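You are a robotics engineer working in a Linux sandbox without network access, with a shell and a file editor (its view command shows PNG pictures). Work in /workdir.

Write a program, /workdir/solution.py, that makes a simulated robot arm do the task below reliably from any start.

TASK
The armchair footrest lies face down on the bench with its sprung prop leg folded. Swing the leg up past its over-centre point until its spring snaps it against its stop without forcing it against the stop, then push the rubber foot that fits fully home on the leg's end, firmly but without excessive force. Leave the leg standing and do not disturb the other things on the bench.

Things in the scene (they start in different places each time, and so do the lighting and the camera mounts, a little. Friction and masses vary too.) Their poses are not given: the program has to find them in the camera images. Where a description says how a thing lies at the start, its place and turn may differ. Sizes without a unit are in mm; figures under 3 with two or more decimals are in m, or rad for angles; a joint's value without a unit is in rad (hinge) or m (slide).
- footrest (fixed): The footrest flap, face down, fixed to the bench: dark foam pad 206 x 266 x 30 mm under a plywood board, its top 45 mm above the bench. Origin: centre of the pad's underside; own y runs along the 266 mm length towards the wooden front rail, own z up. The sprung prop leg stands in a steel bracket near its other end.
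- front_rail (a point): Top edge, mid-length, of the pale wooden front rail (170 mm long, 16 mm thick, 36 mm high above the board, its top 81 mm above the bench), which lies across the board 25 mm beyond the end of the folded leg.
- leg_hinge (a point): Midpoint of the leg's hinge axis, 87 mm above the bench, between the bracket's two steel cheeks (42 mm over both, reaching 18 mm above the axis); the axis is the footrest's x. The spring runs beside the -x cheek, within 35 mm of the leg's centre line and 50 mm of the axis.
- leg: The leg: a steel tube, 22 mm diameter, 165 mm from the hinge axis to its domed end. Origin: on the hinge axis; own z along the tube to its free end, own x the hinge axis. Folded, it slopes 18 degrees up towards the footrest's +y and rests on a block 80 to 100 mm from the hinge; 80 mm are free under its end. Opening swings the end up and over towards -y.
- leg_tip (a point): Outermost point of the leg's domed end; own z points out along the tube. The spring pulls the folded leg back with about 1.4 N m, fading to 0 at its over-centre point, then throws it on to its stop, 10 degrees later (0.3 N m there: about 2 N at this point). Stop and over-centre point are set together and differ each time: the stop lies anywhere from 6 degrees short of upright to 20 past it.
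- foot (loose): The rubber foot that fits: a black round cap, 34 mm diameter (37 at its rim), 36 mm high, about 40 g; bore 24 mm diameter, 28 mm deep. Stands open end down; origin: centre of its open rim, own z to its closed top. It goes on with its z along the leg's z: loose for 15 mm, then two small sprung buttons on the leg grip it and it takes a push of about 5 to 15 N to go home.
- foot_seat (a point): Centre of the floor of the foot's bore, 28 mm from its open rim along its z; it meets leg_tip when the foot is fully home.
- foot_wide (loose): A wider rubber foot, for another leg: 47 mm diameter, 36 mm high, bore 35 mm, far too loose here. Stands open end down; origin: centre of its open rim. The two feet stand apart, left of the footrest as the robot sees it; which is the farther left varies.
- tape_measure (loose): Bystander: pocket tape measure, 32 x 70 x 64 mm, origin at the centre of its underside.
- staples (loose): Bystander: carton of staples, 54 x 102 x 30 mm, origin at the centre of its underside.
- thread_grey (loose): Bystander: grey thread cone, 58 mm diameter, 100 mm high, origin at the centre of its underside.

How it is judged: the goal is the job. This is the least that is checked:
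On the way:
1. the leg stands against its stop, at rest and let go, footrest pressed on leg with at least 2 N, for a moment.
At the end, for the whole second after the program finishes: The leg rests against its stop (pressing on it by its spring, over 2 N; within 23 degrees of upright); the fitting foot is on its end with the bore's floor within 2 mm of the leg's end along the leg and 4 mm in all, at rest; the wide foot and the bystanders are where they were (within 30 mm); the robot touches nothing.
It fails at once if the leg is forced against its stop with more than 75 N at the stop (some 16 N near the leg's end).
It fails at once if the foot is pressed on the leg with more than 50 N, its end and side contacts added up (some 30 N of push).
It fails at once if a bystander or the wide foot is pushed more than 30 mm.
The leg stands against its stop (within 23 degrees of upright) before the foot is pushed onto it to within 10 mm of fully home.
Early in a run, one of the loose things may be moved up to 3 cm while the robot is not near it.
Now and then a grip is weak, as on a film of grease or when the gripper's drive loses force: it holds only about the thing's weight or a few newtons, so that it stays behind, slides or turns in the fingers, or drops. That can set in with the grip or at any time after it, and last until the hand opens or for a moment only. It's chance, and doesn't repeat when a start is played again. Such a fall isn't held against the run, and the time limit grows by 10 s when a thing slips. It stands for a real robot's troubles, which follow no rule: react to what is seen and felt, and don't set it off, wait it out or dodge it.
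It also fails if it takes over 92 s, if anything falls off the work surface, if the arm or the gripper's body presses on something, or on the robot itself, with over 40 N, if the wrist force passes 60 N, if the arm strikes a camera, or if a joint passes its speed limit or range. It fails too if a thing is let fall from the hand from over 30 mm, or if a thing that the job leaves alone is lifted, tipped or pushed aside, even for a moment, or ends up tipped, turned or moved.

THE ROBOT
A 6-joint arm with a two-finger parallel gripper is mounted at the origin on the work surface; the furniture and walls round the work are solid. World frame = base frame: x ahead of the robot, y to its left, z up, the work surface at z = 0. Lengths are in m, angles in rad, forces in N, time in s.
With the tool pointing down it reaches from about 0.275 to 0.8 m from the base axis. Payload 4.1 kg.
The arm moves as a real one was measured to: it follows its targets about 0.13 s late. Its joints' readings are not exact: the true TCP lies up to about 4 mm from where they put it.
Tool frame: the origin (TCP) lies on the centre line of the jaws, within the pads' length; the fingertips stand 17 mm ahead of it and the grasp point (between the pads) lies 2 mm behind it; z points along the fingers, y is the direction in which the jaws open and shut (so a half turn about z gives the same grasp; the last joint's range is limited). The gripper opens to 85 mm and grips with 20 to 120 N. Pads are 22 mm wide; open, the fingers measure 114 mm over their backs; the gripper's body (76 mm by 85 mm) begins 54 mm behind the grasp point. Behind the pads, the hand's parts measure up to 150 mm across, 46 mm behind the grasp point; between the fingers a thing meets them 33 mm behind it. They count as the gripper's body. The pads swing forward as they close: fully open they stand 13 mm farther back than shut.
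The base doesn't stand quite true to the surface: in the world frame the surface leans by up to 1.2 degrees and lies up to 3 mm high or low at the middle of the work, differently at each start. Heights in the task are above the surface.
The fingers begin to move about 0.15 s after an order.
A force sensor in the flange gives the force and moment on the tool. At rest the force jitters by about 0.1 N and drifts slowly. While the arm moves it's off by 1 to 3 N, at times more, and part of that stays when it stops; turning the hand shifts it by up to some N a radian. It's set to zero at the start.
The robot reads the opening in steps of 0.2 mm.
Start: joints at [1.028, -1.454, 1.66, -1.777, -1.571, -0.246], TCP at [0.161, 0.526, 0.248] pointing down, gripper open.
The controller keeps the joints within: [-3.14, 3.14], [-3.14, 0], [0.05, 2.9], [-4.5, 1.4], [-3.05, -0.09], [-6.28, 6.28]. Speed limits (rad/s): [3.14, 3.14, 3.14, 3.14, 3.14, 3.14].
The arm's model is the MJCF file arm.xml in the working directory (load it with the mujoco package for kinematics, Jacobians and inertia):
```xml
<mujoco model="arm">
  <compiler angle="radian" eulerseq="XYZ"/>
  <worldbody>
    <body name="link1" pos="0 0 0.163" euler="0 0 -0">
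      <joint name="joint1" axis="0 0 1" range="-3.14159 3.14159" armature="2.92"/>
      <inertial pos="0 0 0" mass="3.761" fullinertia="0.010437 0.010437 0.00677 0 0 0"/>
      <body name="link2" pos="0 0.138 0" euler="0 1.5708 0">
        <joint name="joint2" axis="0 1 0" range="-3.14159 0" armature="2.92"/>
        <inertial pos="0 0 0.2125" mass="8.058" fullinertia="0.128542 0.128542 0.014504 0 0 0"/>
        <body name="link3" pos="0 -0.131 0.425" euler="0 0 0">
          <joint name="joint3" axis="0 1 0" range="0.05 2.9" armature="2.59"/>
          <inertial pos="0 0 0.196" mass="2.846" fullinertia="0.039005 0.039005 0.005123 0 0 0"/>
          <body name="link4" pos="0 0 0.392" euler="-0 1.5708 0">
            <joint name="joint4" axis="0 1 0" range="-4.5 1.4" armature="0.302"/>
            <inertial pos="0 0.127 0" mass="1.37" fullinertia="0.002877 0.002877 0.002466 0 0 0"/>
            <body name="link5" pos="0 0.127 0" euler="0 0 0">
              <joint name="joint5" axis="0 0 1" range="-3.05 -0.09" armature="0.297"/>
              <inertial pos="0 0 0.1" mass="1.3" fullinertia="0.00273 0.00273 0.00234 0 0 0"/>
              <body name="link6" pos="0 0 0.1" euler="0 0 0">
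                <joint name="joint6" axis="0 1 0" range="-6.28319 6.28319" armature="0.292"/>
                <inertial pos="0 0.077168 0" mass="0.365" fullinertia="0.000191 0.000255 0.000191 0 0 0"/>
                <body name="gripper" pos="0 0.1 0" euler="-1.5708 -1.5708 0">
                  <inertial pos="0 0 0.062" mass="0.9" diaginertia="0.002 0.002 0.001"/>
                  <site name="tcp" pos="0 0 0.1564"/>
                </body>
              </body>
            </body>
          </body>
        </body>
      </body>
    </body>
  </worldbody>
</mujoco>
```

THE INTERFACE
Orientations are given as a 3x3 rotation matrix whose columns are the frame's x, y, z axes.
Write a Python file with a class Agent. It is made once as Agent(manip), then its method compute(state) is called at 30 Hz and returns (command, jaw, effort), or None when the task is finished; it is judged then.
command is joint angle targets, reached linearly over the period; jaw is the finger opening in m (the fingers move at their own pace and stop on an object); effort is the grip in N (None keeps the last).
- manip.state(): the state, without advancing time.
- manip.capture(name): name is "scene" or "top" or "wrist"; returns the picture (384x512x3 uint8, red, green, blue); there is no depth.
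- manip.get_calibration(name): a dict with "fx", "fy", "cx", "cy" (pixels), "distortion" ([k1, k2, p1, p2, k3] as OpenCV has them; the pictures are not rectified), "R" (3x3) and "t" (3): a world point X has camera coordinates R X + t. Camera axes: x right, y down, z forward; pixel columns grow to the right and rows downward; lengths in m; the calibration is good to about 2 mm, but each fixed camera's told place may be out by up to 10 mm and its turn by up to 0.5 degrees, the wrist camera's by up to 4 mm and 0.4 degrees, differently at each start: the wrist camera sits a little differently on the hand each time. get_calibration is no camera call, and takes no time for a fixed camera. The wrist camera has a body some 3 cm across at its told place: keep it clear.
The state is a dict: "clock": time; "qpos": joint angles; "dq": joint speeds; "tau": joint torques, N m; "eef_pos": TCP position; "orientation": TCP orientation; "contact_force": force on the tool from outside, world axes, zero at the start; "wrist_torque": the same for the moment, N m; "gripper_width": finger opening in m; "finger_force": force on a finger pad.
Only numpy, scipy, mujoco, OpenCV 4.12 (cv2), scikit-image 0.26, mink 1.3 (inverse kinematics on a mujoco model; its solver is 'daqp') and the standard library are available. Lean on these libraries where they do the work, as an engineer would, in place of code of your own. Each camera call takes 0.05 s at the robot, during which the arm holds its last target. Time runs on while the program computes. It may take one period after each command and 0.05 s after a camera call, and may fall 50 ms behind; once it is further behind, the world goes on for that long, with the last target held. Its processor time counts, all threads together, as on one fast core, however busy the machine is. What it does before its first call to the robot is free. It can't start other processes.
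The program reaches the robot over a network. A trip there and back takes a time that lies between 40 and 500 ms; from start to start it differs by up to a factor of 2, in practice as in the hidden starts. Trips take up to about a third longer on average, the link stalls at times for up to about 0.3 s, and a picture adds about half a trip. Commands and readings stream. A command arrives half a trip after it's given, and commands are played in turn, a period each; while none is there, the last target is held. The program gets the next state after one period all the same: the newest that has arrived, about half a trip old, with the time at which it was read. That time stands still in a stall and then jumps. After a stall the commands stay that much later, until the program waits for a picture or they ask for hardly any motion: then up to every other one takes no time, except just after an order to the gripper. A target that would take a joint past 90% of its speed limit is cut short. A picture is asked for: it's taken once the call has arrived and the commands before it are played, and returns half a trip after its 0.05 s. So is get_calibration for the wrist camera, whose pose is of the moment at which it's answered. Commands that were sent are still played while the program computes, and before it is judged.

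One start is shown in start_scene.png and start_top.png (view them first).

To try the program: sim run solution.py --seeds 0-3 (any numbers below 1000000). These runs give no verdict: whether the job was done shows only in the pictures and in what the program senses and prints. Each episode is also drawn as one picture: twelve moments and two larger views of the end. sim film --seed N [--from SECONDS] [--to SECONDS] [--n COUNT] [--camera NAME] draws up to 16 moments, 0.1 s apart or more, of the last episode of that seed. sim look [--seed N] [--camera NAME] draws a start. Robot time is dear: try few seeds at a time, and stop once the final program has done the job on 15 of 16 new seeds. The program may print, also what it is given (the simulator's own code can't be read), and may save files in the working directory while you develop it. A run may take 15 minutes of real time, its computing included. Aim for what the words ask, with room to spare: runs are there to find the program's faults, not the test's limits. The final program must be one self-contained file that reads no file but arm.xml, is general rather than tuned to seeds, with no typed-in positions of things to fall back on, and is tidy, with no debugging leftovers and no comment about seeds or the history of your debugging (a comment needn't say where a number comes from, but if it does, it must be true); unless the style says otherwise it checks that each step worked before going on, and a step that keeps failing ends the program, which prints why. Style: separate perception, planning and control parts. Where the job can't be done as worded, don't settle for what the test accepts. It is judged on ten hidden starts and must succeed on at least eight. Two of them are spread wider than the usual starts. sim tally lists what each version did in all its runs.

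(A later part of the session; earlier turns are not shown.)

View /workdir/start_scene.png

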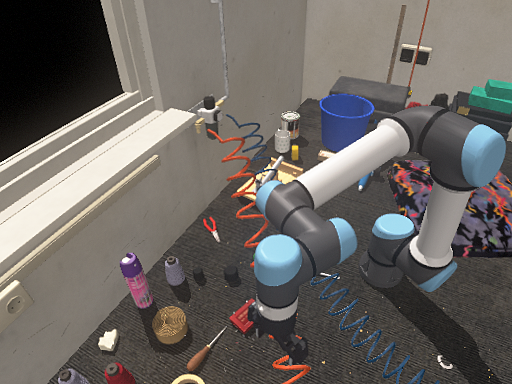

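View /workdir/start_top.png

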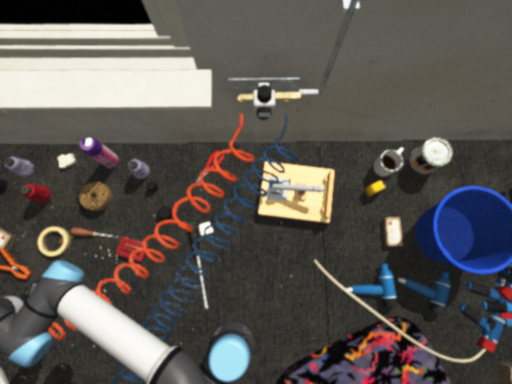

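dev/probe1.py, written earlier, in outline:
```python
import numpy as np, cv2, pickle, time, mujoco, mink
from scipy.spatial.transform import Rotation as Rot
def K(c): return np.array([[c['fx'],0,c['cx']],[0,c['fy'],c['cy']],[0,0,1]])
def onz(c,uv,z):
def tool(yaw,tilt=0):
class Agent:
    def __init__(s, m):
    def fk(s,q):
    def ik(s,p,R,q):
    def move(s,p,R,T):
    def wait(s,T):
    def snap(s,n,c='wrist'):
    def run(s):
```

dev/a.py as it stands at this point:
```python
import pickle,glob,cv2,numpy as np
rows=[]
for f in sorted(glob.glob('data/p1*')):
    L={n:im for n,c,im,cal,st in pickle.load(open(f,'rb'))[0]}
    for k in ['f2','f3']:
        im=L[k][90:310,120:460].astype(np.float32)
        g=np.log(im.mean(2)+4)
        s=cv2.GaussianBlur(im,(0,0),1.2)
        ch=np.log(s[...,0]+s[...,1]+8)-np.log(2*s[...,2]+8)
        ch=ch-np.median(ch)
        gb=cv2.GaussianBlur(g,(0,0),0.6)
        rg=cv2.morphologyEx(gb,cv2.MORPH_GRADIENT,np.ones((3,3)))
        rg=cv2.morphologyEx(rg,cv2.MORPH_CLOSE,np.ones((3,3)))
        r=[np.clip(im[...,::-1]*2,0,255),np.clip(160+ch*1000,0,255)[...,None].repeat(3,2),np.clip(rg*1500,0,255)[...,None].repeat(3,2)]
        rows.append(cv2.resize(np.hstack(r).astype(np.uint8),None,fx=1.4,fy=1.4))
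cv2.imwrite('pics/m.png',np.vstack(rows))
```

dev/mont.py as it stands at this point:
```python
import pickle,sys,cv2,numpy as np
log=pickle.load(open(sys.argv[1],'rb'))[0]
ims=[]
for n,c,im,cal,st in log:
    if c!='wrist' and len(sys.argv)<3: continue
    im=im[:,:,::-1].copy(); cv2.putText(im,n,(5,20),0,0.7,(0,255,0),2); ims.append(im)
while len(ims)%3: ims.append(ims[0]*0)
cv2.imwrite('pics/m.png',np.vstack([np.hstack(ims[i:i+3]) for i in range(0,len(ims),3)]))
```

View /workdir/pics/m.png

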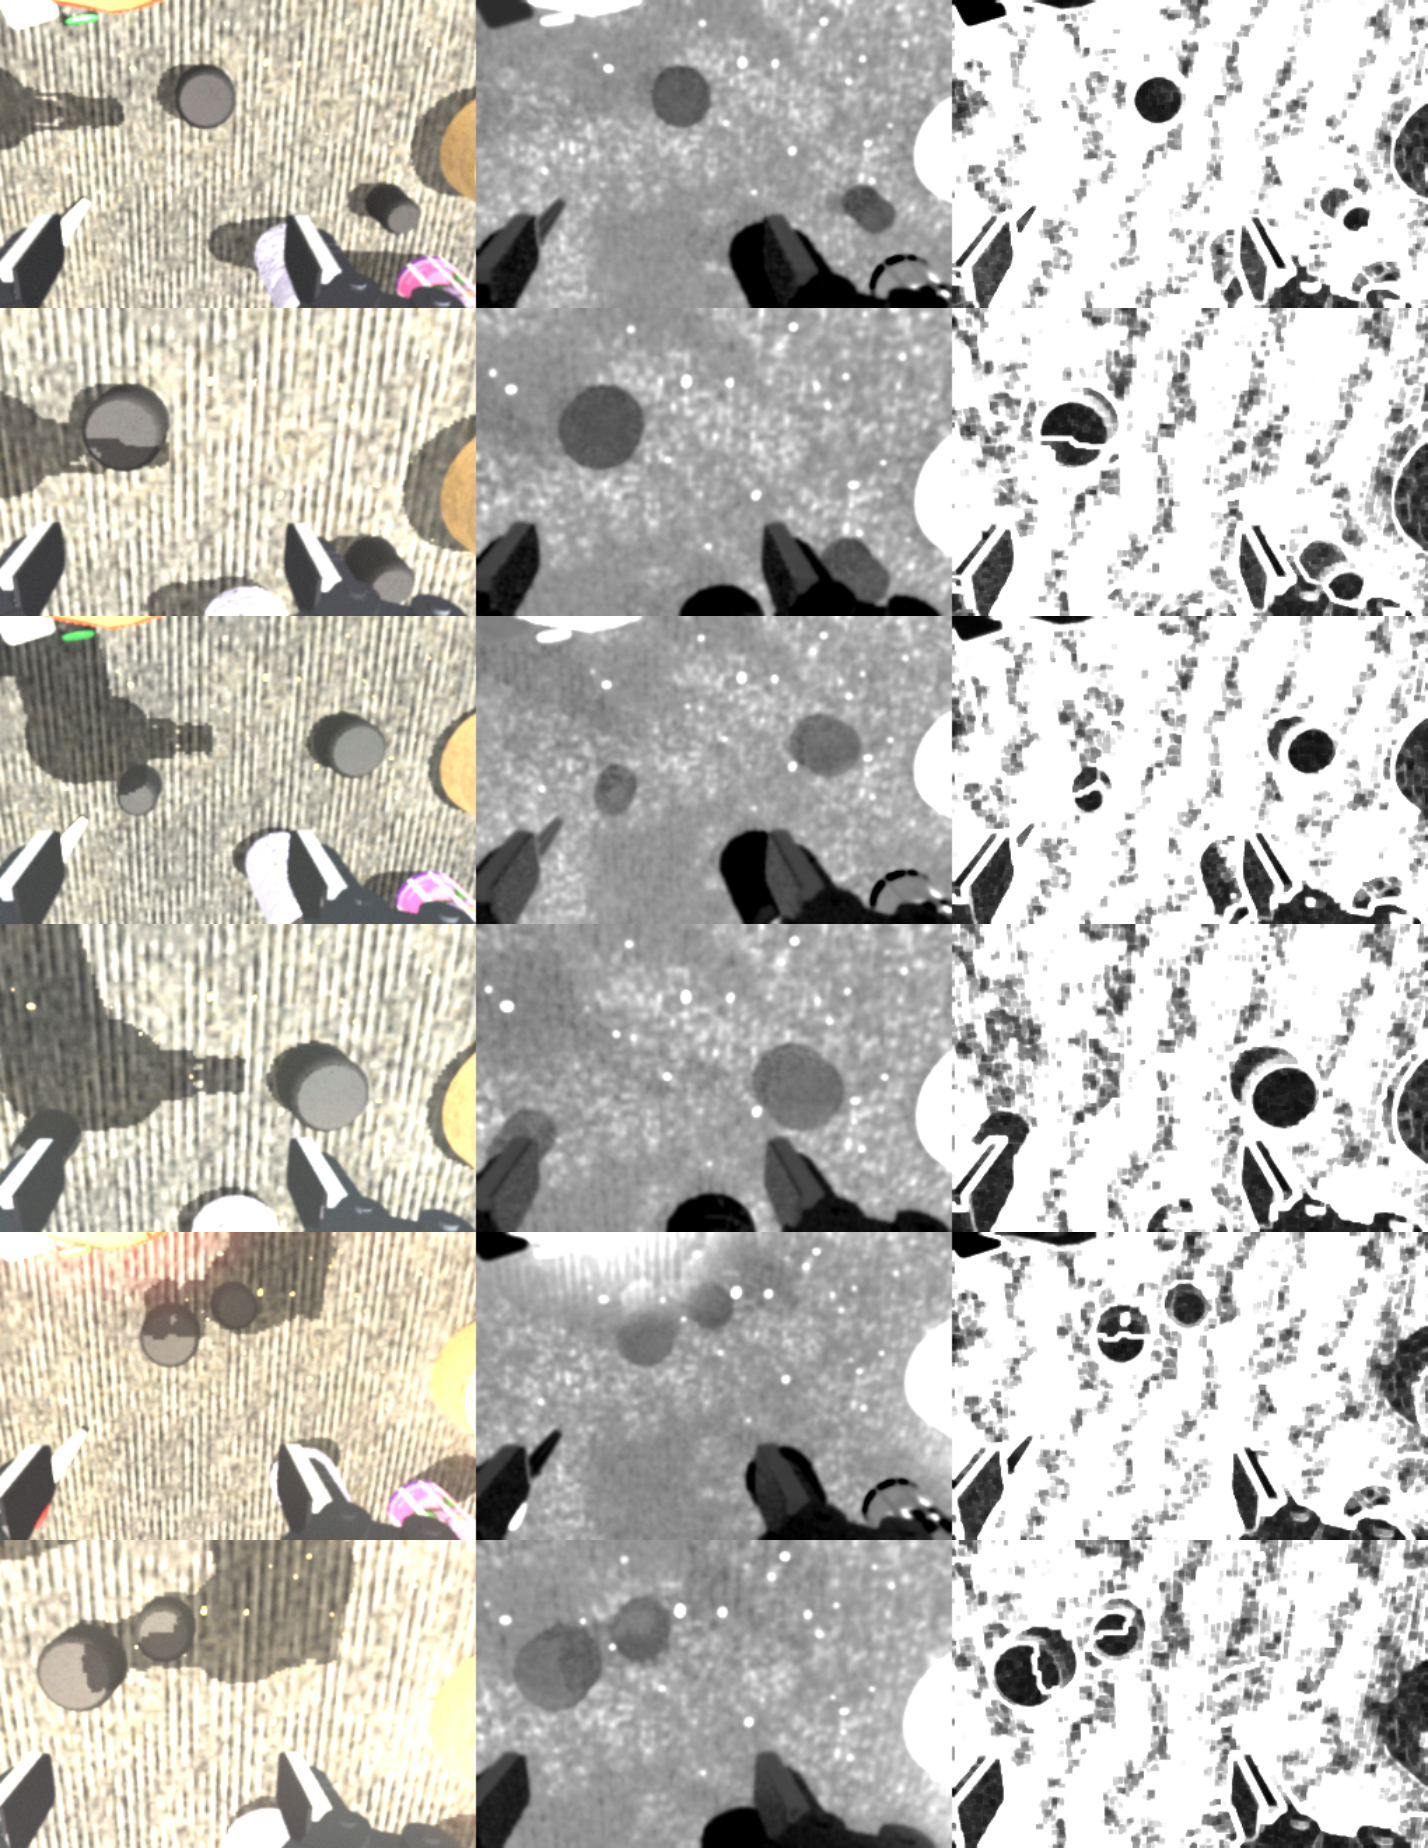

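```bash
cd /workdir; cat > dev/a.py <<'E'
import sys;sys.path.insert(0,'dev')
from probe1 import *
A=Agent(None)
for b in (35,45):
  for cx,cy in [(.40,-.13),(.42,-.17),(.44,-.2),(.62,-.38),(.62,-.13),(.4,-.38)]:
    out=[]
    for yaw in (-28,0,28):
        a=np.radians(yaw);Rz=Rot.from_euler('z',a).as_matrix()
        q=np.array([-.5,-1.5,2,-2.5,-1.4,-3.4]);Q=[];r=[]
        for th in np.radians([13,45,75,105]):
          for back in (0,.05):
            R=tool(a,np.radians(b));p=np.array([cx,cy,.087])+Rz@[-.01,.075-.135*np.cos(th)-.018*np.sin(th),.135*np.sin(th)-.015*np.cos(th)]-back*R[:,2]
            for i in range(10): q=A.ik(p,R,q)
            Q.append(q);A.cfg.update(q);r.append(np.r_[np.hypot(*A.cfg.data.body('link5').xpos[:2]),np.linalg.norm(A.fk(q)[0]-p)])
        Q=np.array(Q);r=np.array(r);out.append('q3 %.2f q4 %.2f q5 %.2f..%.2f r %.2f e %.3f'%(Q[:,2].max(),Q[:,3].min(),Q[:,4].min(),Q[:,4].max(),r[:,0].min(),r[:,1].max()))
    print(b,cx,cy,' | '.join(out))
E
python3 dev/a.py
```

```text
35 0.4 -0.13 q3 2.74 q4 -3.06 q5 -1.65..-1.26 r 0.17 e 0.000 | q3 2.61 q4 -2.74 q5 -1.18..-1.00 r 0.16 e 0.000 | q3 2.42 q4 -2.35 q5 -0.97..-0.96 r 0.16 e 0.000
35 0.42 -0.17 q3 2.65 q4 -3.09 q5 -1.58..-1.25 r 0.20 e 0.000 | q3 2.51 q4 -2.76 q5 -1.15..-1.01 r 0.18 e 0.000 | q3 2.37 q4 -2.35 q5 -0.96..-0.96 r 0.19 e 0.000
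35 0.44 -0.2 q3 2.58 q4 -3.11 q5 -1.55..-1.26 r 0.22 e 0.000 | q3 2.42 q4 -2.77 q5 -1.14..-1.01 r 0.20 e 0.000 | q3 2.32 q4 -2.34 q5 -0.96..-0.96 r 0.22 e 0.000
35 0.62 -0.38 q3 1.92 q4 -2.93 q5 -1.48..-1.33 r 0.46 e 0.000 | q3 1.85 q4 -2.63 q5 -1.14..-1.06 r 0.43 e 0.000 | q3 1.74 q4 -2.16 q5 -0.97..-0.96 r 0.47 e 0.000
35 0.62 -0.13 q3 2.23 q4 -3.11 q5 -1.74..-1.55 r 0.36 e 0.000 | q3 2.14 q4 -2.94 q5 -1.36..-1.19 r 0.36 e 0.000 | q3 2.08 q4 -2.57 q5 -1.05..-1.00 r 0.34 e 0.000
35 0.4 -0.38 q3 2.32 q4 -2.93 q5 -1.29..-1.11 r 0.27 e 0.000 | q3 2.25 q4 -2.52 q5 -1.00..-0.97 r 0.27 e 0.000 | q3 2.05 q4 -2.07 q5 -1.00..-0.97 r 0.34 e 0.000
45 0.4 -0.13 q3 2.88 q4 -3.47 q5 -1.68..-1.08 r 0.14 e 0.000 | q3 2.71 q4 -2.90 q5 -1.00..-0.80 r 0.14 e 0.000 | q3 2.47 q4 -2.33 q5 -0.85..-0.79 r 0.16 e 0.000
45 0.42 -0.17 q3 2.81 q4 -3.48 q5 -1.59..-1.10 r 0.17 e 0.000 | q3 2.61 q4 -2.94 q5 -0.98..-0.81 r 0.15 e 0.000 | q3 2.42 q4 -2.33 q5 -0.83..-0.79 r 0.19 e 0.000
45 0.44 -0.2 q3 2.73 q4 -3.47 q5 -1.54..-1.12 r 0.19 e 0.000 | q3 2.55 q4 -2.96 q5 -0.97..-0.82 r 0.17 e 0.000 | q3 2.37 q4 -2.34 q5 -0.81..-0.79 r 0.22 e 0.000
45 0.62 -0.38 q3 2.04 q4 -3.23 q5 -1.46..-1.24 r 0.43 e 0.000 | q3 2.00 q4 -2.85 q5 -1.01..-0.90 r 0.41 e 0.000 | q3 1.82 q4 -2.21 q5 -0.79..-0.79 r 0.46 e 0.000
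45 0.62 -0.13 q3 2.35 q4 -3.43 q5 -1.80..-1.54 r 0.33 e 0.000 | q3 2.26 q4 -3.23 q5 -1.29..-1.06 r 0.33 e 0.000 | q3 2.19 q4 -2.72 q5 -0.88..-0.82 r 0.32 e 0.000
45 0.4 -0.38 q3 2.45 q4 -3.20 q5 -1.19..-0.95 r 0.24 e 0.000 | q3 2.35 q4 -2.61 q5 -0.81..-0.79 r 0.25 e 0.000 | q3 2.07 q4 -2.00 q5 -0.87..-0.82 r 0.34 e 0.000
```

```bash
cd /workdir; cat > dev/p_head.py <<'E'
"""Stand the footrest's sprung prop leg up and push the fitting rubber foot home on it.

Perception   fits the known shapes to the camera pictures.
Planning     turns the fitted poses into tool poses.
Control      streams joint targets and watches the wrist force.
Agent        runs the steps in turn, checks each one and retries it if need be.

Lengths are in m, angles in rad, forces in N; a pose is a 4x4 matrix. The "hinge frame" has
the footrest's axes and its origin at the middle of the hinge. The leg's angle is measured
from that frame's y axis, so upright is 90 degrees.
"""
from dataclasses import dataclass
from functools import cached_property
from itertools import product

import cv2
import mink
import mujoco
import numpy as np
from scipy.optimize import least_squares, minimize
from scipy.spatial.transform import Rotation
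from skimage.feature import peak_local_max

cv2.setNumThreads(1)

DEG = np.pi / 180
PERIOD = 1 / 30
X, Y, Z = np.eye(3)

HINGE_HEIGHT = 0.087
BOARD_TOP = 0.045
BOARD_SIZE = (0.190, 0.250)     # the plywood, as measured in wrist pictures
HINGE_TO_CENTRE = 0.075         # along the board, as measured in wrist pictures
LEG_LENGTH = 0.165
LEG_RADIUS = 0.011
FOLDED = 18 * DEG
STOP_RANGE = (84 * DEG, 110 * DEG)
SNAP = 10 * DEG                 # from the over-centre point to the stop
FOOT_HEIGHT = 0.036
FOOT_DIAMETER = 0.034
BORE_DEPTH = 0.028
FINGERTIP = 0.017               # ahead of the TCP, jaws shut


class Failure(Exception):
    """A step failed for good; the message says why."""


def pose(position=(0, 0, 0), rotvec=(0, 0, 0)):
    result = np.eye(4)
    result[:3, :3] = cv2.Rodrigues(np.asarray(rotvec, float))[0]
    result[:3, 3] = position
    return result


def pose_from_axes(position, z_axis, x_hint):
    """The pose with the given z axis whose x axis is nearest to x_hint."""
    z_axis = unit(z_axis)
    x_axis = unit(x_hint - z_axis * (x_hint @ z_axis))
    result = pose(position)
    result[:3, :3] = np.column_stack([x_axis, np.cross(z_axis, x_axis), z_axis])
    return result


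def transform(frame, points):
    return np.asarray(points) @ frame[:3, :3].T + frame[:3, 3]


def shifted(frame, offset):
    return pose(offset) @ frame


def unit(vector):
    return vector / np.linalg.norm(vector)


def angle_between(a, b):
    return np.arccos(np.clip(unit(a) @ unit(b), -1, 1))


E
cat > dev/p_perc.py <<'E'
# ------------------------------------------------------------------------------ perception
# A shape is a cloud of points whose convex hull is the body.

def box(x, y, z):
    return np.array(list(product(x, y, z)), float)


def lathe(profile, count=36):
    """A body of revolution about z from (radius, z) pairs."""
    turn = np.linspace(0, 2 * np.pi, count, endpoint=False)
    return np.vstack([np.column_stack([r * np.cos(turn), r * np.sin(turn), np.full(count, z)])
                      for r, z in profile])


BOARD = box(np.array([-0.5, 0.5]) * BOARD_SIZE[0],
            np.array([-0.5, 0.5]) * BOARD_SIZE[1] + HINGE_TO_CENTRE,
            np.array([0.030, BOARD_TOP]) - HINGE_HEIGHT)
RAIL = box((-0.085, 0.085), (0.182, 0.198), np.array([BOARD_TOP, 0.081]) - HINGE_HEIGHT)
LEG = lathe([(LEG_RADIUS, 0)] + [(LEG_RADIUS * np.cos(a), LEG_LENGTH - LEG_RADIUS * (1 - np.sin(a)))
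                                 for a in np.linspace(0, np.pi / 2, 9)])
FOOT = lathe([(0.0185, 0), (0.0185, 0.004), (0.017, 0.035), (0.016, FOOT_HEIGHT)])
WIDE_FOOT = lathe([(0.025, 0), (0.025, 0.004), (0.0235, 0.035), (0.0225, FOOT_HEIGHT)])


def hand_shapes(opening):
    """Bodies in the tool frame that enclose what the wrist camera sees of the hand."""
    inner, tip = opening / 2 - 0.001, FINGERTIP + 0.003 - 0.013 * (opening / 0.085) ** 2
    finger = box((-0.013, 0.013), (inner, inner + 0.017), (tip, tip - 0.04))
    linkage = np.vstack([box((-0.016, 0.016), (inner, inner + 0.02), (tip - 0.032,)),
                         box((-0.022, 0.022), (0.0, 0.08), (-0.055,))])
    body = box((-0.04, 0.04), (-0.08, 0.08), (-0.056, -0.07))
    return [body] + [shape * (1, side, 1) for shape in (finger, linkage) for side in (1, -1)]


class View:
    """A rectified picture and the pose of the camera that took it."""

    def __init__(self, picture, calibration, camera, tool=None, opening=None):
        c = calibration
        self.focal, self.centre = np.array([c["fx"], c["fy"]]), np.array([c["cx"], c["cy"]])
        matrix = np.array([[c["fx"], 0, c["cx"]], [0, c["fy"], c["cy"]], [0, 0, 1]])
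        self.rgb = cv2.undistort(picture, matrix, np.asarray(c["distortion"])).astype(np.float32)
        self.grey = self.rgb.mean(axis=2)
        self.yellow = self.rgb[..., 0] - self.rgb[..., 2]
        self.camera, self.tool, self.opening = camera, tool, opening

    def project(self, points):
        local = (np.asarray(points) - self.camera[:3, 3]) @ self.camera[:3, :3]
        return local[..., :2] / np.maximum(local[..., 2:], 0.01) * self.focal + self.centre

    def on_level(self, pixels, height):
        """Where the rays through the pixels meet the level plane at the given height."""
        rays = np.insert((np.atleast_2d(pixels) - self.centre) / self.focal, 2, 1, axis=1)
        rays = rays @ self.camera[:3, :3].T
        return self.camera[:3, 3] + rays * (height - self.camera[2, 3]) / rays[:, 2:]

    def paint(self, mask, points):
        hull = cv2.convexHull(np.clip(self.project(points), -5000, 5000).round().astype(np.int32))
        cv2.fillConvexPoly(mask, hull, 1)

    def outline(self, shape, frame, spacing):
        """Points along the shape's silhouette: in its own frame, as pixels, and outward normals."""
        pixels = self.project(transform(frame, shape))
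        hull = cv2.convexHull(pixels.astype(np.float32), returnPoints=False)[:, 0]
        hull = np.append(hull, hull[0])
        sides = np.diff(pixels[hull], axis=0)
        lengths = np.linalg.norm(sides, axis=1) + 1e-9
        along = np.append(0, np.cumsum(lengths))
        places = np.linspace(0, along[-1], int(np.clip(along[-1] / spacing, 24, 250)), endpoint=False)
        side = np.searchsorted(along, places, side="right") - 1
        share = ((places - along[side]) / lengths[side])[:, None]
        points = shape[hull[side]] * (1 - share) + shape[hull[side + 1]] * share
        normals = sides[side][:, ::-1] * (1, -1) / lengths[side, None]
        return points, self.project(transform(frame, points)), normals

    @cached_property
    def hidden(self):
        """1 where the picture shows an air hose or the robot's own hand."""
        red, green, blue = cv2.split(self.rgb)
        hose = ((red > 1.55 * green + 10) & (red > 2.2 * blue)) | (blue > 1.5 * red + 12)
        mask = cv2.morphologyEx(hose.astype(np.uint8), cv2.MORPH_OPEN, np.ones((3, 3)))
        mask = cv2.dilate(mask, np.ones((7, 7)))
        if self.tool is not None:
            for shape in hand_shapes(self.opening):
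                self.paint(mask, transform(self.tool, shape))
        mask[:4], mask[-4:], mask[:, :4], mask[:, -4:] = 1, 1, 1, 1
        return mask

    @cached_property
    def wood(self):
        red, green, blue = cv2.split(self.rgb)
        return ((self.yellow > 0.14 * red + 6) & (green > 0.62 * red) & (green < 1.05 * red)
                & (blue > 0.25 * red)).astype(np.uint8)

    @cached_property
    def relative_colour(self):
        """(Yellowish tint, brightness) against those of the mat; shadows leave the tint alone."""
        red, green, blue = cv2.split(cv2.GaussianBlur(self.rgb, (0, 0), 1.0))
        grey = (red + green + blue) / 3
        tint = (green - blue - 0.2 * (red - blue)) / (grey + 3)
        rough = self.roughness > 0.06
        mat = (self.hidden == 0) & rough & (np.abs(red - blue) < 0.3 * grey)
        if mat.sum() < 500:
            mat = np.ones_like(mat)
        return tint - np.median(tint[mat]), grey / (np.percentile(grey[mat], 70) + 1)

    @cached_property
    def roughness(self):
        light = cv2.GaussianBlur(np.log(self.grey + 8), (0, 0), 0.6)
        steps = cv2.morphologyEx(light, cv2.MORPH_GRADIENT, np.ones((3, 3)))
        return cv2.morphologyEx(steps, cv2.MORPH_CLOSE, np.ones((3, 3)))

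    @cached_property
    def rubber(self):
        """0 to 1: how much a pixel looks like a foot, which is dark, smooth and bluer than the mat."""
        tint, brightness = self.relative_colour
        neutral = np.clip(-tint / 0.05, 0, 1) * np.clip((tint + 0.17) / 0.04, 0, 1)
        smooth = cv2.dilate(np.clip((0.07 - self.roughness) / 0.035, 0, 1), np.ones((3, 3)))
        smooth *= np.clip((0.06 - tint) / 0.03, 0, 1) * (tint > -0.17)
        dark = np.clip((1.5 - brightness) / 0.3, 0, 1)
        return (dark * (0.65 * neutral + 0.35 * smooth)).astype(np.float32)

    @cached_property
    def clutter(self):
        """1 where something other than bare mat is seen."""
        tint, brightness = self.relative_colour
        coloured = np.abs(self.yellow - np.median(self.yellow)) > 0.3 * self.grey + 8
        odd = coloured | (np.abs(tint) > 0.09) | (brightness > 1.7) | (self.rubber > 0.55)
        return cv2.medianBlur(odd.astype(np.uint8), 5)


def sample(image, pixels, outside=0):
    """The image's values at an array of pixel positions."""
    pixels = np.asarray(pixels, np.float32)
    flat = pixels.reshape(-1, 1, 2) if pixels.ndim == 2 else pixels
    values = cv2.remap(image, flat, None, cv2.INTER_LINEAR, borderValue=outside)
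    return values.reshape(pixels.shape[:-1])


def slopes(image, pixels, normals, offsets):
    """The image's rise over two pixels along each normal, at each offset from each pixel."""
    places = pixels[:, None] + normals[:, None] * offsets[:, None]
    return sample(image, places + normals[:, None]) - sample(image, places - normals[:, None])


def wood_edge(view, pixels, normals, offsets):
    places = pixels[:, None] + normals[:, None] * offsets[:, None]
    inside = sample(view.wood, places - 2.5 * normals[:, None])
    outside = sample(view.wood, places + 3.5 * normals[:, None])
    return -slopes(view.yellow, pixels, normals, offsets) * ((inside > 0) & (outside == 0))


def steel_edge(view, pixels, normals, offsets):
    """Against wood the change of colour is used, as shadows don't alter it; else the brightness."""
    colour = slopes(view.yellow, pixels, normals, offsets)
    brightness = np.abs(slopes(view.grey, pixels, normals, offsets))
    return np.where(np.abs(colour).max(axis=1, keepdims=True) > 14, colour, brightness)


def rubber_edge(view, pixels, normals, offsets):
    """A foot against anything brighter or, failing that, against the mat."""
    brightness = slopes(view.grey, pixels, normals, offsets)
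    texture = -40 * slopes(view.rubber, pixels, normals, offsets)
    behind = sample(view.yellow, pixels + normals * (offsets[-1] + 2))
    return np.where(behind[:, None] > 25, brightness, texture)


def match_edges(view, parts, reach):
    """Find each part's outline within reach pixels; parts are (shape, pose, edge), nearest first.

    Returns for each part its matched points, their normals, where along these the edges lie,
    and how many points were in sight.
    """
    offsets = np.arange(-reach, reach + 0.25, 0.5)
    covered, matches = view.hidden.copy(), []
    for shape, frame, edge in parts:
        points, pixels, normals = view.outline(shape, frame, 4)
        seen = sample(cv2.dilate(covered, np.ones((5, 5))), pixels, 1) == 0
        strength = edge(view, pixels, normals, offsets)
        best = np.argmax(strength * np.exp(-0.5 * (offsets / reach) ** 2), axis=1)
        inner = np.clip(best, 1, len(offsets) - 2)
        left, peak, right = (strength[np.arange(len(best)), inner + k] for k in (-1, 0, 1))
        found = seen & (best == inner) & (peak > 7)
        fine = np.clip(0.25 * (left - right) / np.minimum(left - 2 * peak + right, -1e-3), -0.5, 0.5)
        places = np.sum(pixels * normals, axis=1) + offsets[inner] + fine
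        matches.append((points[found], normals[found], places[found], seen.sum()))
        view.paint(covered, transform(frame, shape))
    return matches


def fit_outlines(views, parts_at, spread, reaches):
    """Fit parameters, expected within spread of zero, so that the parts' outlines meet edges.

    parts_at(parameters, view) lists the parts as match_edges takes them. Returns the parameters
    and, for each part, the numbers of outline points that agree and that were in sight.
    """
    def misses(scaled):
        return [[np.sum(view.project(transform(part[1], points)) * normals, axis=1) - places
                 for part, (points, normals, places, _) in zip(parts_at(scaled * spread, view), found)]
                for view, found in zip(views, matches)]

    def cost(scaled):
        miss = np.concatenate(sum(misses(scaled), []))
        return np.append(np.sign(miss) * np.sqrt(np.log1p((miss / (0.25 * reach)) ** 2)), scaled)

    scaled = np.zeros(len(spread))
    for reach in reaches:
        matches = [match_edges(view, parts_at(scaled * spread, view), reach) for view in views]
        scaled = least_squares(cost, scaled, diff_step=None, ftol=1e-3, xtol=1e-3, max_nfev=12).x
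    agreeing = np.sum([[np.sum(np.abs(miss) < 1) for miss in view] for view in misses(scaled)], axis=0)
    in_sight = np.sum([[match[3] for match in view] for view in matches], axis=0)
    return scaled * spread, agreeing, in_sight


@dataclass
class Footrest:
    hinge: np.ndarray
    angle: float

    @property
    def leg(self):
        return self.hinge @ pose(rotvec=X * (self.angle - np.pi / 2))

    @property
    def tip(self):
        return transform(self.leg, Z * LEG_LENGTH)

    @property
    def near(self):
        """The hinge axis, pointing to the robot's side."""
        return -self.hinge[:3, 0] * np.sign(self.hinge[:2, 0] @ self.hinge[:2, 3])


def spot_footrest(view):
    """The footrest's rough pose from overhead, or None."""
    bright = view.wood & (view.grey > 0.45 * np.percentile(view.grey, 99.5))
    solid = cv2.morphologyEx(bright, cv2.MORPH_CLOSE, np.ones((9, 9)))
    solid = cv2.morphologyEx(solid, cv2.MORPH_OPEN, np.ones((9, 9)))
    best, least = None, 0.06
    for contour in cv2.findContours(solid, cv2.RETR_EXTERNAL, cv2.CHAIN_APPROX_NONE)[0]:
        corners = view.on_level(contour[:, 0], BOARD_TOP)[:, :2].astype(np.float32)
        centre, size, turn = cv2.minAreaRect(corners)
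        misfit = np.abs(np.sort(size) - BOARD_SIZE).sum()
        if misfit < least:
            best, least = (centre, turn * DEG + (np.pi / 2 if size[0] > size[1] else 0)), misfit
    if best is None:
        return None
    plate = np.array(list(product(np.linspace(-0.035, 0.035, 9), repeat=2)))
    plate = np.insert(plate, 2, BOARD_TOP - HINGE_HEIGHT, axis=1)
    ends = [pose((*best[0], HINGE_HEIGHT), Z * (best[1] + flip)) @ pose(-Y * HINGE_TO_CENTRE)
            for flip in (0, np.pi)]
    hinge = min(ends, key=lambda end: sample(view.yellow, view.project(transform(end, plate))).mean())
    return Footrest(hinge, FOLDED)


def fit_footrest(views, guess, shift, turn, swing, reaches):
    """Refine the footrest's pose and its leg's angle from wrist pictures; None if they don't fit."""
    def moved(p):
        return Footrest(guess.hinge @ pose(p[:3], p[3:6]), guess.angle + p[6])

    def parts(p, _):
        footrest = moved(p)
        return [(LEG, footrest.leg, steel_edge), (RAIL, footrest.hinge, wood_edge),
                (BOARD, footrest.hinge, wood_edge)]

    spread = np.array([shift, shift, 0.003, 0.5 * DEG, 0.5 * DEG, turn, swing])
    p, agreeing, in_sight = fit_outlines(views, parts, spread, reaches)
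    good = (agreeing[0] > max(30, 0.4 * in_sight[0]) and agreeing[2] > max(50, 0.35 * in_sight[2]))
    return moved(p) if good else None


def measure_leg_angle(view, footrest, low, high):
    """The leg's angle between low and high from one side view, or None if it isn't clear."""
    angles = np.arange(low, high, 0.4 * DEG)
    offsets, scores = np.array([-1.0, 0.0, 1.0]), []
    for angle in angles:
        points, pixels, normals = view.outline(LEG, Footrest(footrest.hinge, angle).leg, 4)
        seen = (sample(view.hidden, pixels, 1) == 0) & (points[:, 2] > 0.04)
        strength = np.abs(slopes(view.grey, pixels, normals, offsets)) \
            + np.abs(slopes(view.yellow, pixels, normals, offsets))
        strength = np.minimum(strength @ (0.25, 0.5, 0.25) / 20, 1)
        left = normals[:, 0] < 0
        scores.append(np.sqrt(np.prod([strength[seen & side].sum() / max((seen & side).sum(), 15)
                                       for side in (left, ~left)])))
    best = np.argmax(scores)
    rivals = np.array(scores)[np.abs(angles - angles[best]) > 3 * DEG]
    return angles[best] if scores[best] > max(0.3, 1.15 * rivals.max(initial=0)) else None


def foot_contrast(views, shape, frame):
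    """How much more like rubber it looks just inside the shape's outlines than just outside."""
    total = count = 0
    offsets = np.array([-5.0, -2.5, -1.0, 1.0, 2.5, 5.0])
    for view in views:
        _, pixels, normals = view.outline(shape, frame, np.inf)
        places = pixels[:, None] + normals[:, None] * offsets[:, None]
        seen = sample(view.hidden, pixels, 1) == 0
        total += np.sum(sample(view.rubber, places)[seen] @ -np.sign(offsets)) / 3
        count += seen.sum()
    return total / max(count, 20)


def fit_loose_foot(views, shape, frame, lying=False):
    """Slide (and, if it lies on its side, turn) a foot to the best contrast: (contrast, pose)."""
    def moved(p):
        spin = pose(rotvec=Z * (p[3] * 40 * DEG if lying else 0))
        middle = transform(frame, Z * FOOT_HEIGHT / 2)
        return pose(middle + 0.01 * p[:3]) @ spin @ pose(-middle) @ frame

    def cost(p):
        return 0.03 * (frame[2, 3] + 0.01 * p[2] - level) ** 2 / 0.01 ** 2 - foot_contrast(views, shape, moved(p))

    size, level = 3 + lying, frame[2, 3]
    simplex = np.vstack([np.zeros(size), 0.5 * np.eye(size)])
    best = minimize(cost, simplex[0], method="Nelder-Mead",
                    options=dict(initial_simplex=simplex, xatol=0.04, fatol=0.005, maxfev=90))
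    return -best.fun, moved(best.x)


def rubber_patches(views, level=0.0):
    """Places on the bench where some view shows a foot-sized patch of rubber."""
    places = []
    for view in views:
        radius = view.focal[0] * FOOT_DIAMETER / 2 / (view.camera[2, 3] - level)
        rubber = view.rubber * (view.hidden == 0)
        blob = cv2.GaussianBlur(rubber, (0, 0), 0.6 * radius) - cv2.GaussianBlur(rubber, (0, 0), 1.8 * radius)
        peaks = peak_local_max(blob, min_distance=int(radius), threshold_abs=0.2, num_peaks=6,
                               exclude_border=False)
        for place in view.on_level(peaks[:, ::-1].reshape(-1, 2), level + FOOT_HEIGHT / 2):
            if all(np.linalg.norm(place - other) > 0.02 for other in places):
                places.append(place)
    return [place - Z * FOOT_HEIGHT / 2 for place in places]


E
cat > dev/t1.py <<'E'
import pickle,glob,time
exec(open('dev/p_head.py').read()+open('dev/p_perc.py').read())
np.set_printoptions(precision=4,suppress=True)
def mk(im,cal,st,w):
    T=np.eye(4);T[:3,:3]=cal['R'];T[:3,3]=cal['t'];tool=np.eye(4);tool[:3,:3]=st['orientation'];tool[:3,3]=st['eef_pos']
    return View(im,cal,np.linalg.inv(T),tool if w else None,st['gripper_width'])
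def draw(v,parts):
    im=v.rgb[...,::-1].astype(np.uint8).copy(); im[v.hidden>0,0]//=2;im[v.hidden>0,1]=im[v.hidden>0,1]//2+40
    for s,f in parts:
        for p in v.outline(s,f,5)[1]:
            if 0<=p[0]<511 and 0<=p[1]<383: im[int(p[1]+.5),int(p[0]+.5)]=(255,0,255)
    return im
rows=[]
for f in sorted(glob.glob('data/p1*')):
    V={n:mk(im,cal,st,c=='wrist') for n,c,im,cal,st in pickle.load(open(f,'rb'))[0]}
    g=spot_footrest(V['top']);t=time.time()
    F=fit_footrest([V['b1'],V['b2']],g,.01,2*DEG,.5*DEG,(20,10,4,2));print(time.time()-t,g.hinge[:3,3],F.hinge[:3,3],F.angle/DEG,Rotation.from_matrix(F.hinge[:3,:3]).as_euler('xyz',True))
    t=time.time();print([(measure_leg_angle(V[k],F,0,40*DEG) or 0)/DEG for k in('b3','b4')],time.time()-t)
    P=[(LEG,F.leg),(RAIL,F.hinge),(BOARD,F.hinge)]
    vs=[V['f1'],V['f2']];Q=[]
    t=time.time()
    for p in rubber_patches(vs):
        r=[fit_loose_foot(vs,s,pose(p)) for s in (FOOT,WIDE_FOOT)]
        print(p,[(round(a,2),b[:3,3]) for a,b in r]); k=int(r[1][0]>r[0][0]);Q.append(((FOOT,WIDE_FOOT)[k],r[k][1]))
    print(time.time()-t)
    rows.append(np.hstack([draw(V['b2'],P),draw(V['b3'],P),draw(V['f2'],Q)]))
    rows.append(np.hstack([V['f1'].rubber,V['f2'].rubber,V['f2'].clutter])[...,None].repeat(3,2)*255)
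cv2.imwrite('pics/m.png',np.vstack(rows[:2]+rows[4:]).astype(np.uint8))
E
python3 dev/t1.py
```

View /workdir/pics/m.png

```text
0.1499772071838379 [ 0.5387 -0.173   0.087 ] [ 0.5301 -0.1771  0.0861] 17.660115958154865 [ -0.8359  -1.6583 165.6958]
[np.float64(18.0), np.float64(17.599999999999998)] 0.12941908836364746
[0.4774 0.2348 0.    ] [(np.float64(0.41), array([0.4842, 0.2388, 0.0031])), (np.float64(0.48), array([ 0.4811,  0.2372, -0.0047]))]
[0.5673 0.3991 0.    ] [(np.float64(0.5), array([0.5838, 0.4063, 0.0034])), (np.float64(0.03), array([0.5695, 0.3967, 0.0024]))]
0.3592519760131836
0.13292670249938965 [ 0.5581 -0.1084  0.087 ] [ 0.5519 -0.1091  0.0907] 17.210095217358607 [  0.7477  -1.4808 163.4745]
[np.float64(16.0), np.float64(17.200000000000003)] 0.12373208999633789
[0.515  0.3553 0.    ] [(np.float64(0.29), array([0.5097, 0.3563, 0.0059])), (np.float64(0.38), array([ 0.5085,  0.3574, -0.0039]))]
[0.5503 0.1915 0.    ] [(np.float64(0.27), array([ 0.5531,  0.1822, -0.0159])), (np.float64(0.21), array([ 0.5557,  0.1874, -0.0011]))]
[0.3644 0.1374 0.    ] [(np.float64(0.04), array([0.3638, 0.1431, 0.002 ])), (np.float64(0.11), array([0.3696, 0.1444, 0.0033]))]
[ 0.5151 -0.0464  0.    ] [(np.float64(0.05), array([ 0.5149, -0.0463,  0.004 ])), (np.float64(0.08), array([ 0.5088, -0.0408,  0.0015]))]
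0.3918488025665283
Traceback (most recent call last):
  File "/workdir/dev/t1.py", line 17, in <module>
    F=fit_footrest([V['b1'],V['b2']],g,.01,2*DEG,.5*DEG,(20,10,4,2));print(time.time()-t,g.hinge[:3,3],F.hinge[:3,3],F.angle/DEG,Rotation.from_matrix(F.hinge[:3,:3]).as_euler('xyz',True))
                                                                                                       ^^^^^^^
AttributeError: 'NoneType' object has no attribute 'hinge'
```

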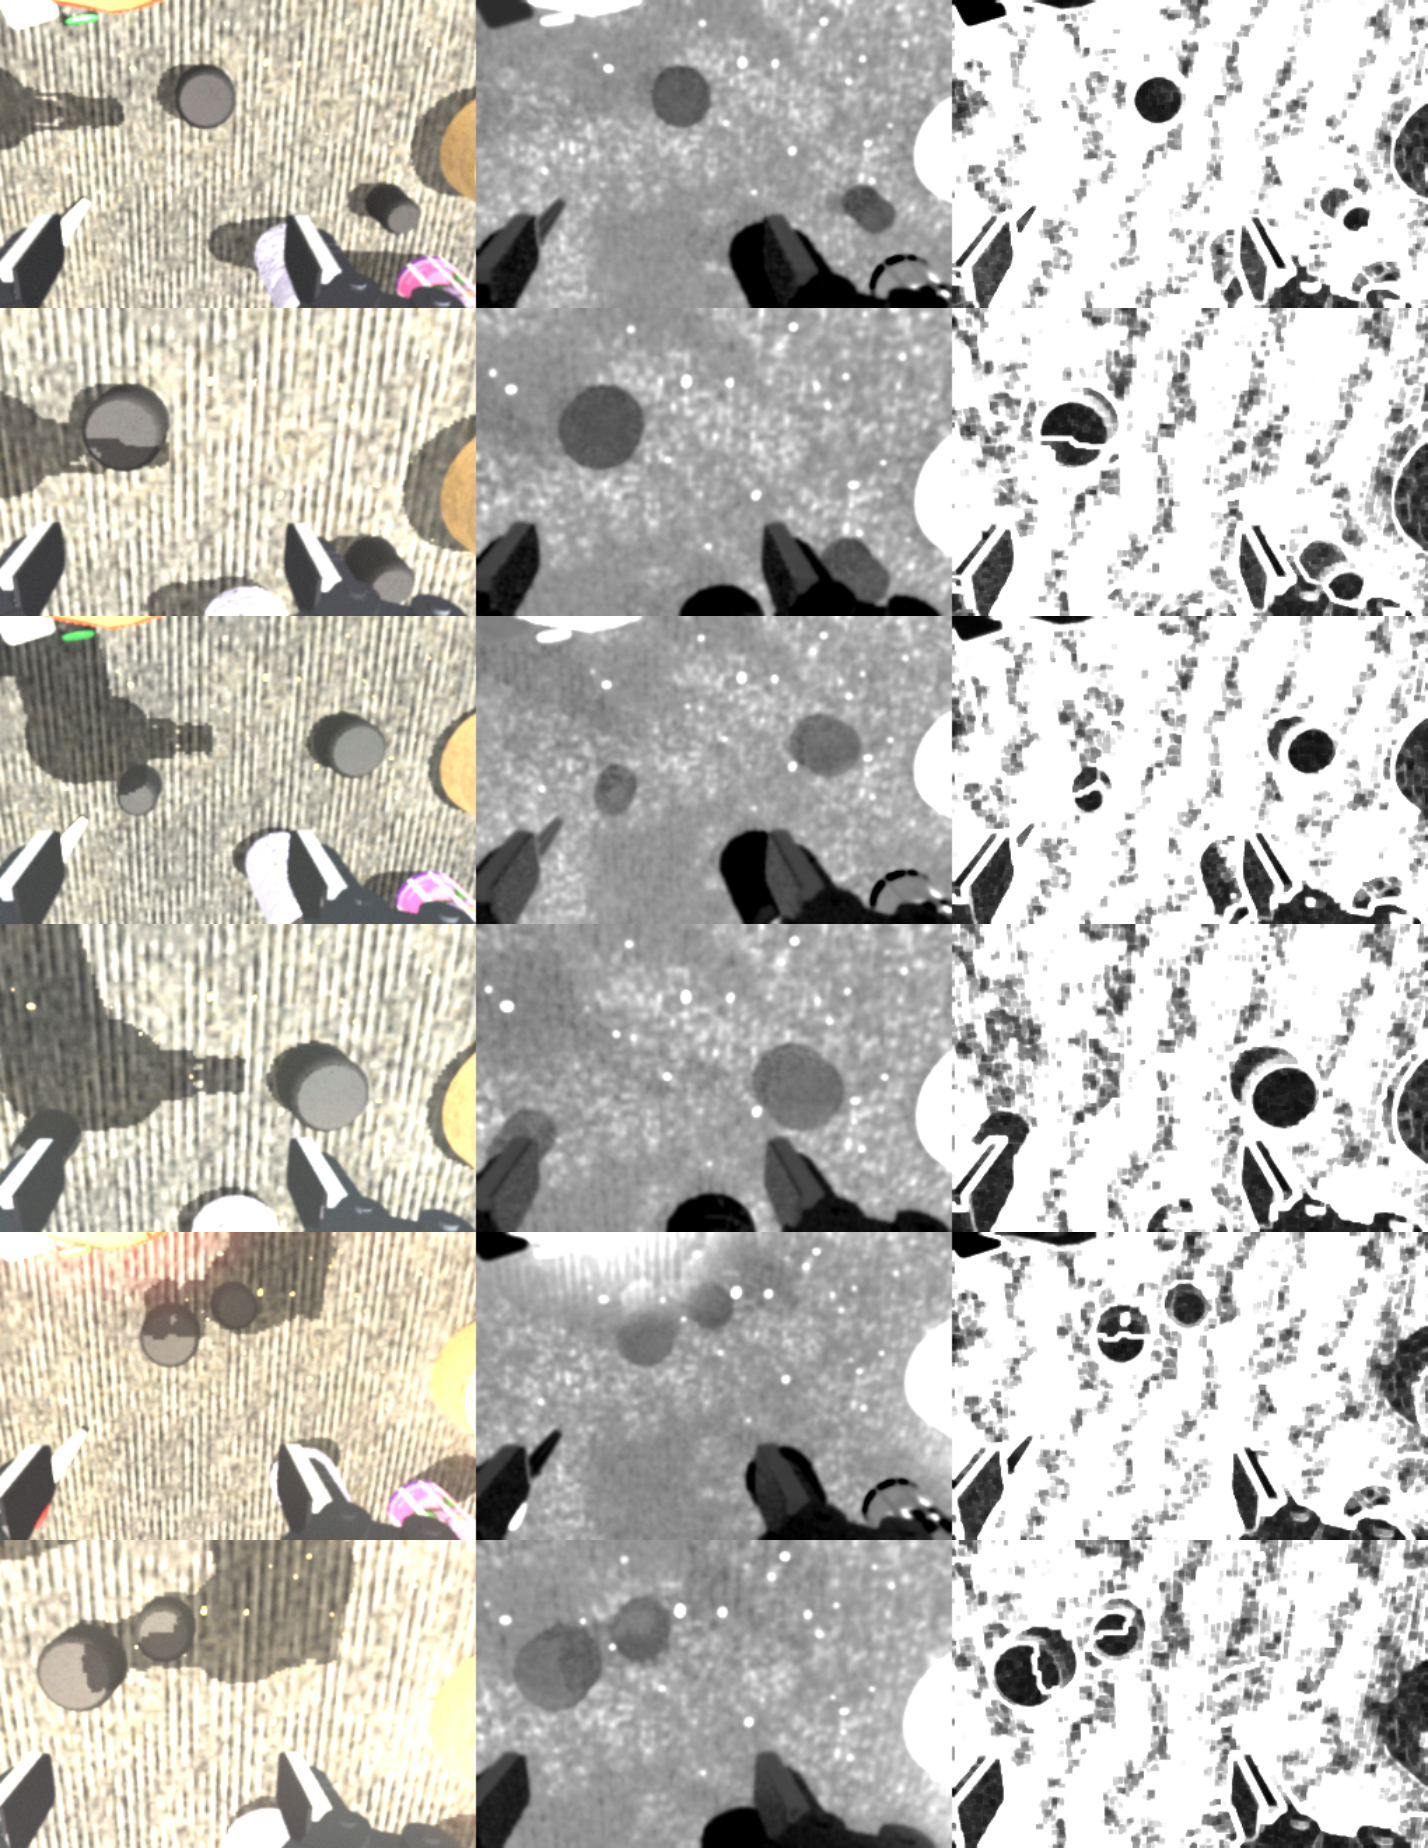

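```bash
cd /workdir; sed -n '1,/^rows=/p' dev/t1.py > dev/lib.py; cat > dev/a.py <<'E'
exec(open('dev/lib.py').read())
for f in sorted(glob.glob('data/p1*')):
    V={n:mk(im,cal,st,c=='wrist') for n,c,im,cal,st in pickle.load(open(f,'rb'))[0]}
    v=V['top'];b=v.wood & (v.grey > 0.45 * np.percentile(v.grey, 99.5))
    rows.append(cv2.resize(np.hstack([v.rgb[120:260,200:400,::-1],b[120:260,200:400,None].repeat(3,2)*255]),None,fx=2.5,fy=2.5)); print(v.rgb[205,300],v.rgb[195,310])
    for k in('f2','f3'):
      v=V[k];t,b=v.relative_colour
      r=v.rubber>.5;m=(v.hidden==0)&(v.roughness<.04)&(b<1.2)&(b>.2)&(abs(t)<.12); print(np.percentile(t[m],[10,30,50,70,90]),np.percentile(t[(v.hidden==0)&(v.roughness>.06)],[5,15,50,85]))
cv2.imwrite('pics/m.png',np.vstack(rows).astype(np.uint8))
E
python3 dev/a.py
```

View /workdir/pics/m.png

```text
[254. 250. 203.] [230. 196. 131.]
[-0.0609 -0.0581 -0.0552 -0.0475 -0.0012] [-0.0191 -0.0108  0.0007  0.0176]
[-0.0559 -0.0521 -0.0488 -0.014   0.0036] [-0.0214 -0.0115  0.0002  0.0161]
[252. 244. 193.] [214. 183. 127.]
[-0.0453 -0.0339 -0.0274 -0.0216 -0.0043] [-0.0209 -0.0115  0.0007  0.0171]
[-0.0366 -0.03   -0.0227 -0.0143  0.    ] [-0.0195 -0.0115  0.0002  0.0159]
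[66. 60. 47.] [252. 244. 178.]
[-0.0801 -0.06   -0.0413 -0.0324 -0.0015] [-0.064  -0.029  -0.0014  0.0155]
[-0.0431 -0.033  -0.0275 -0.0183  0.0085] [-0.0281 -0.0136  0.0002  0.014 ]
```

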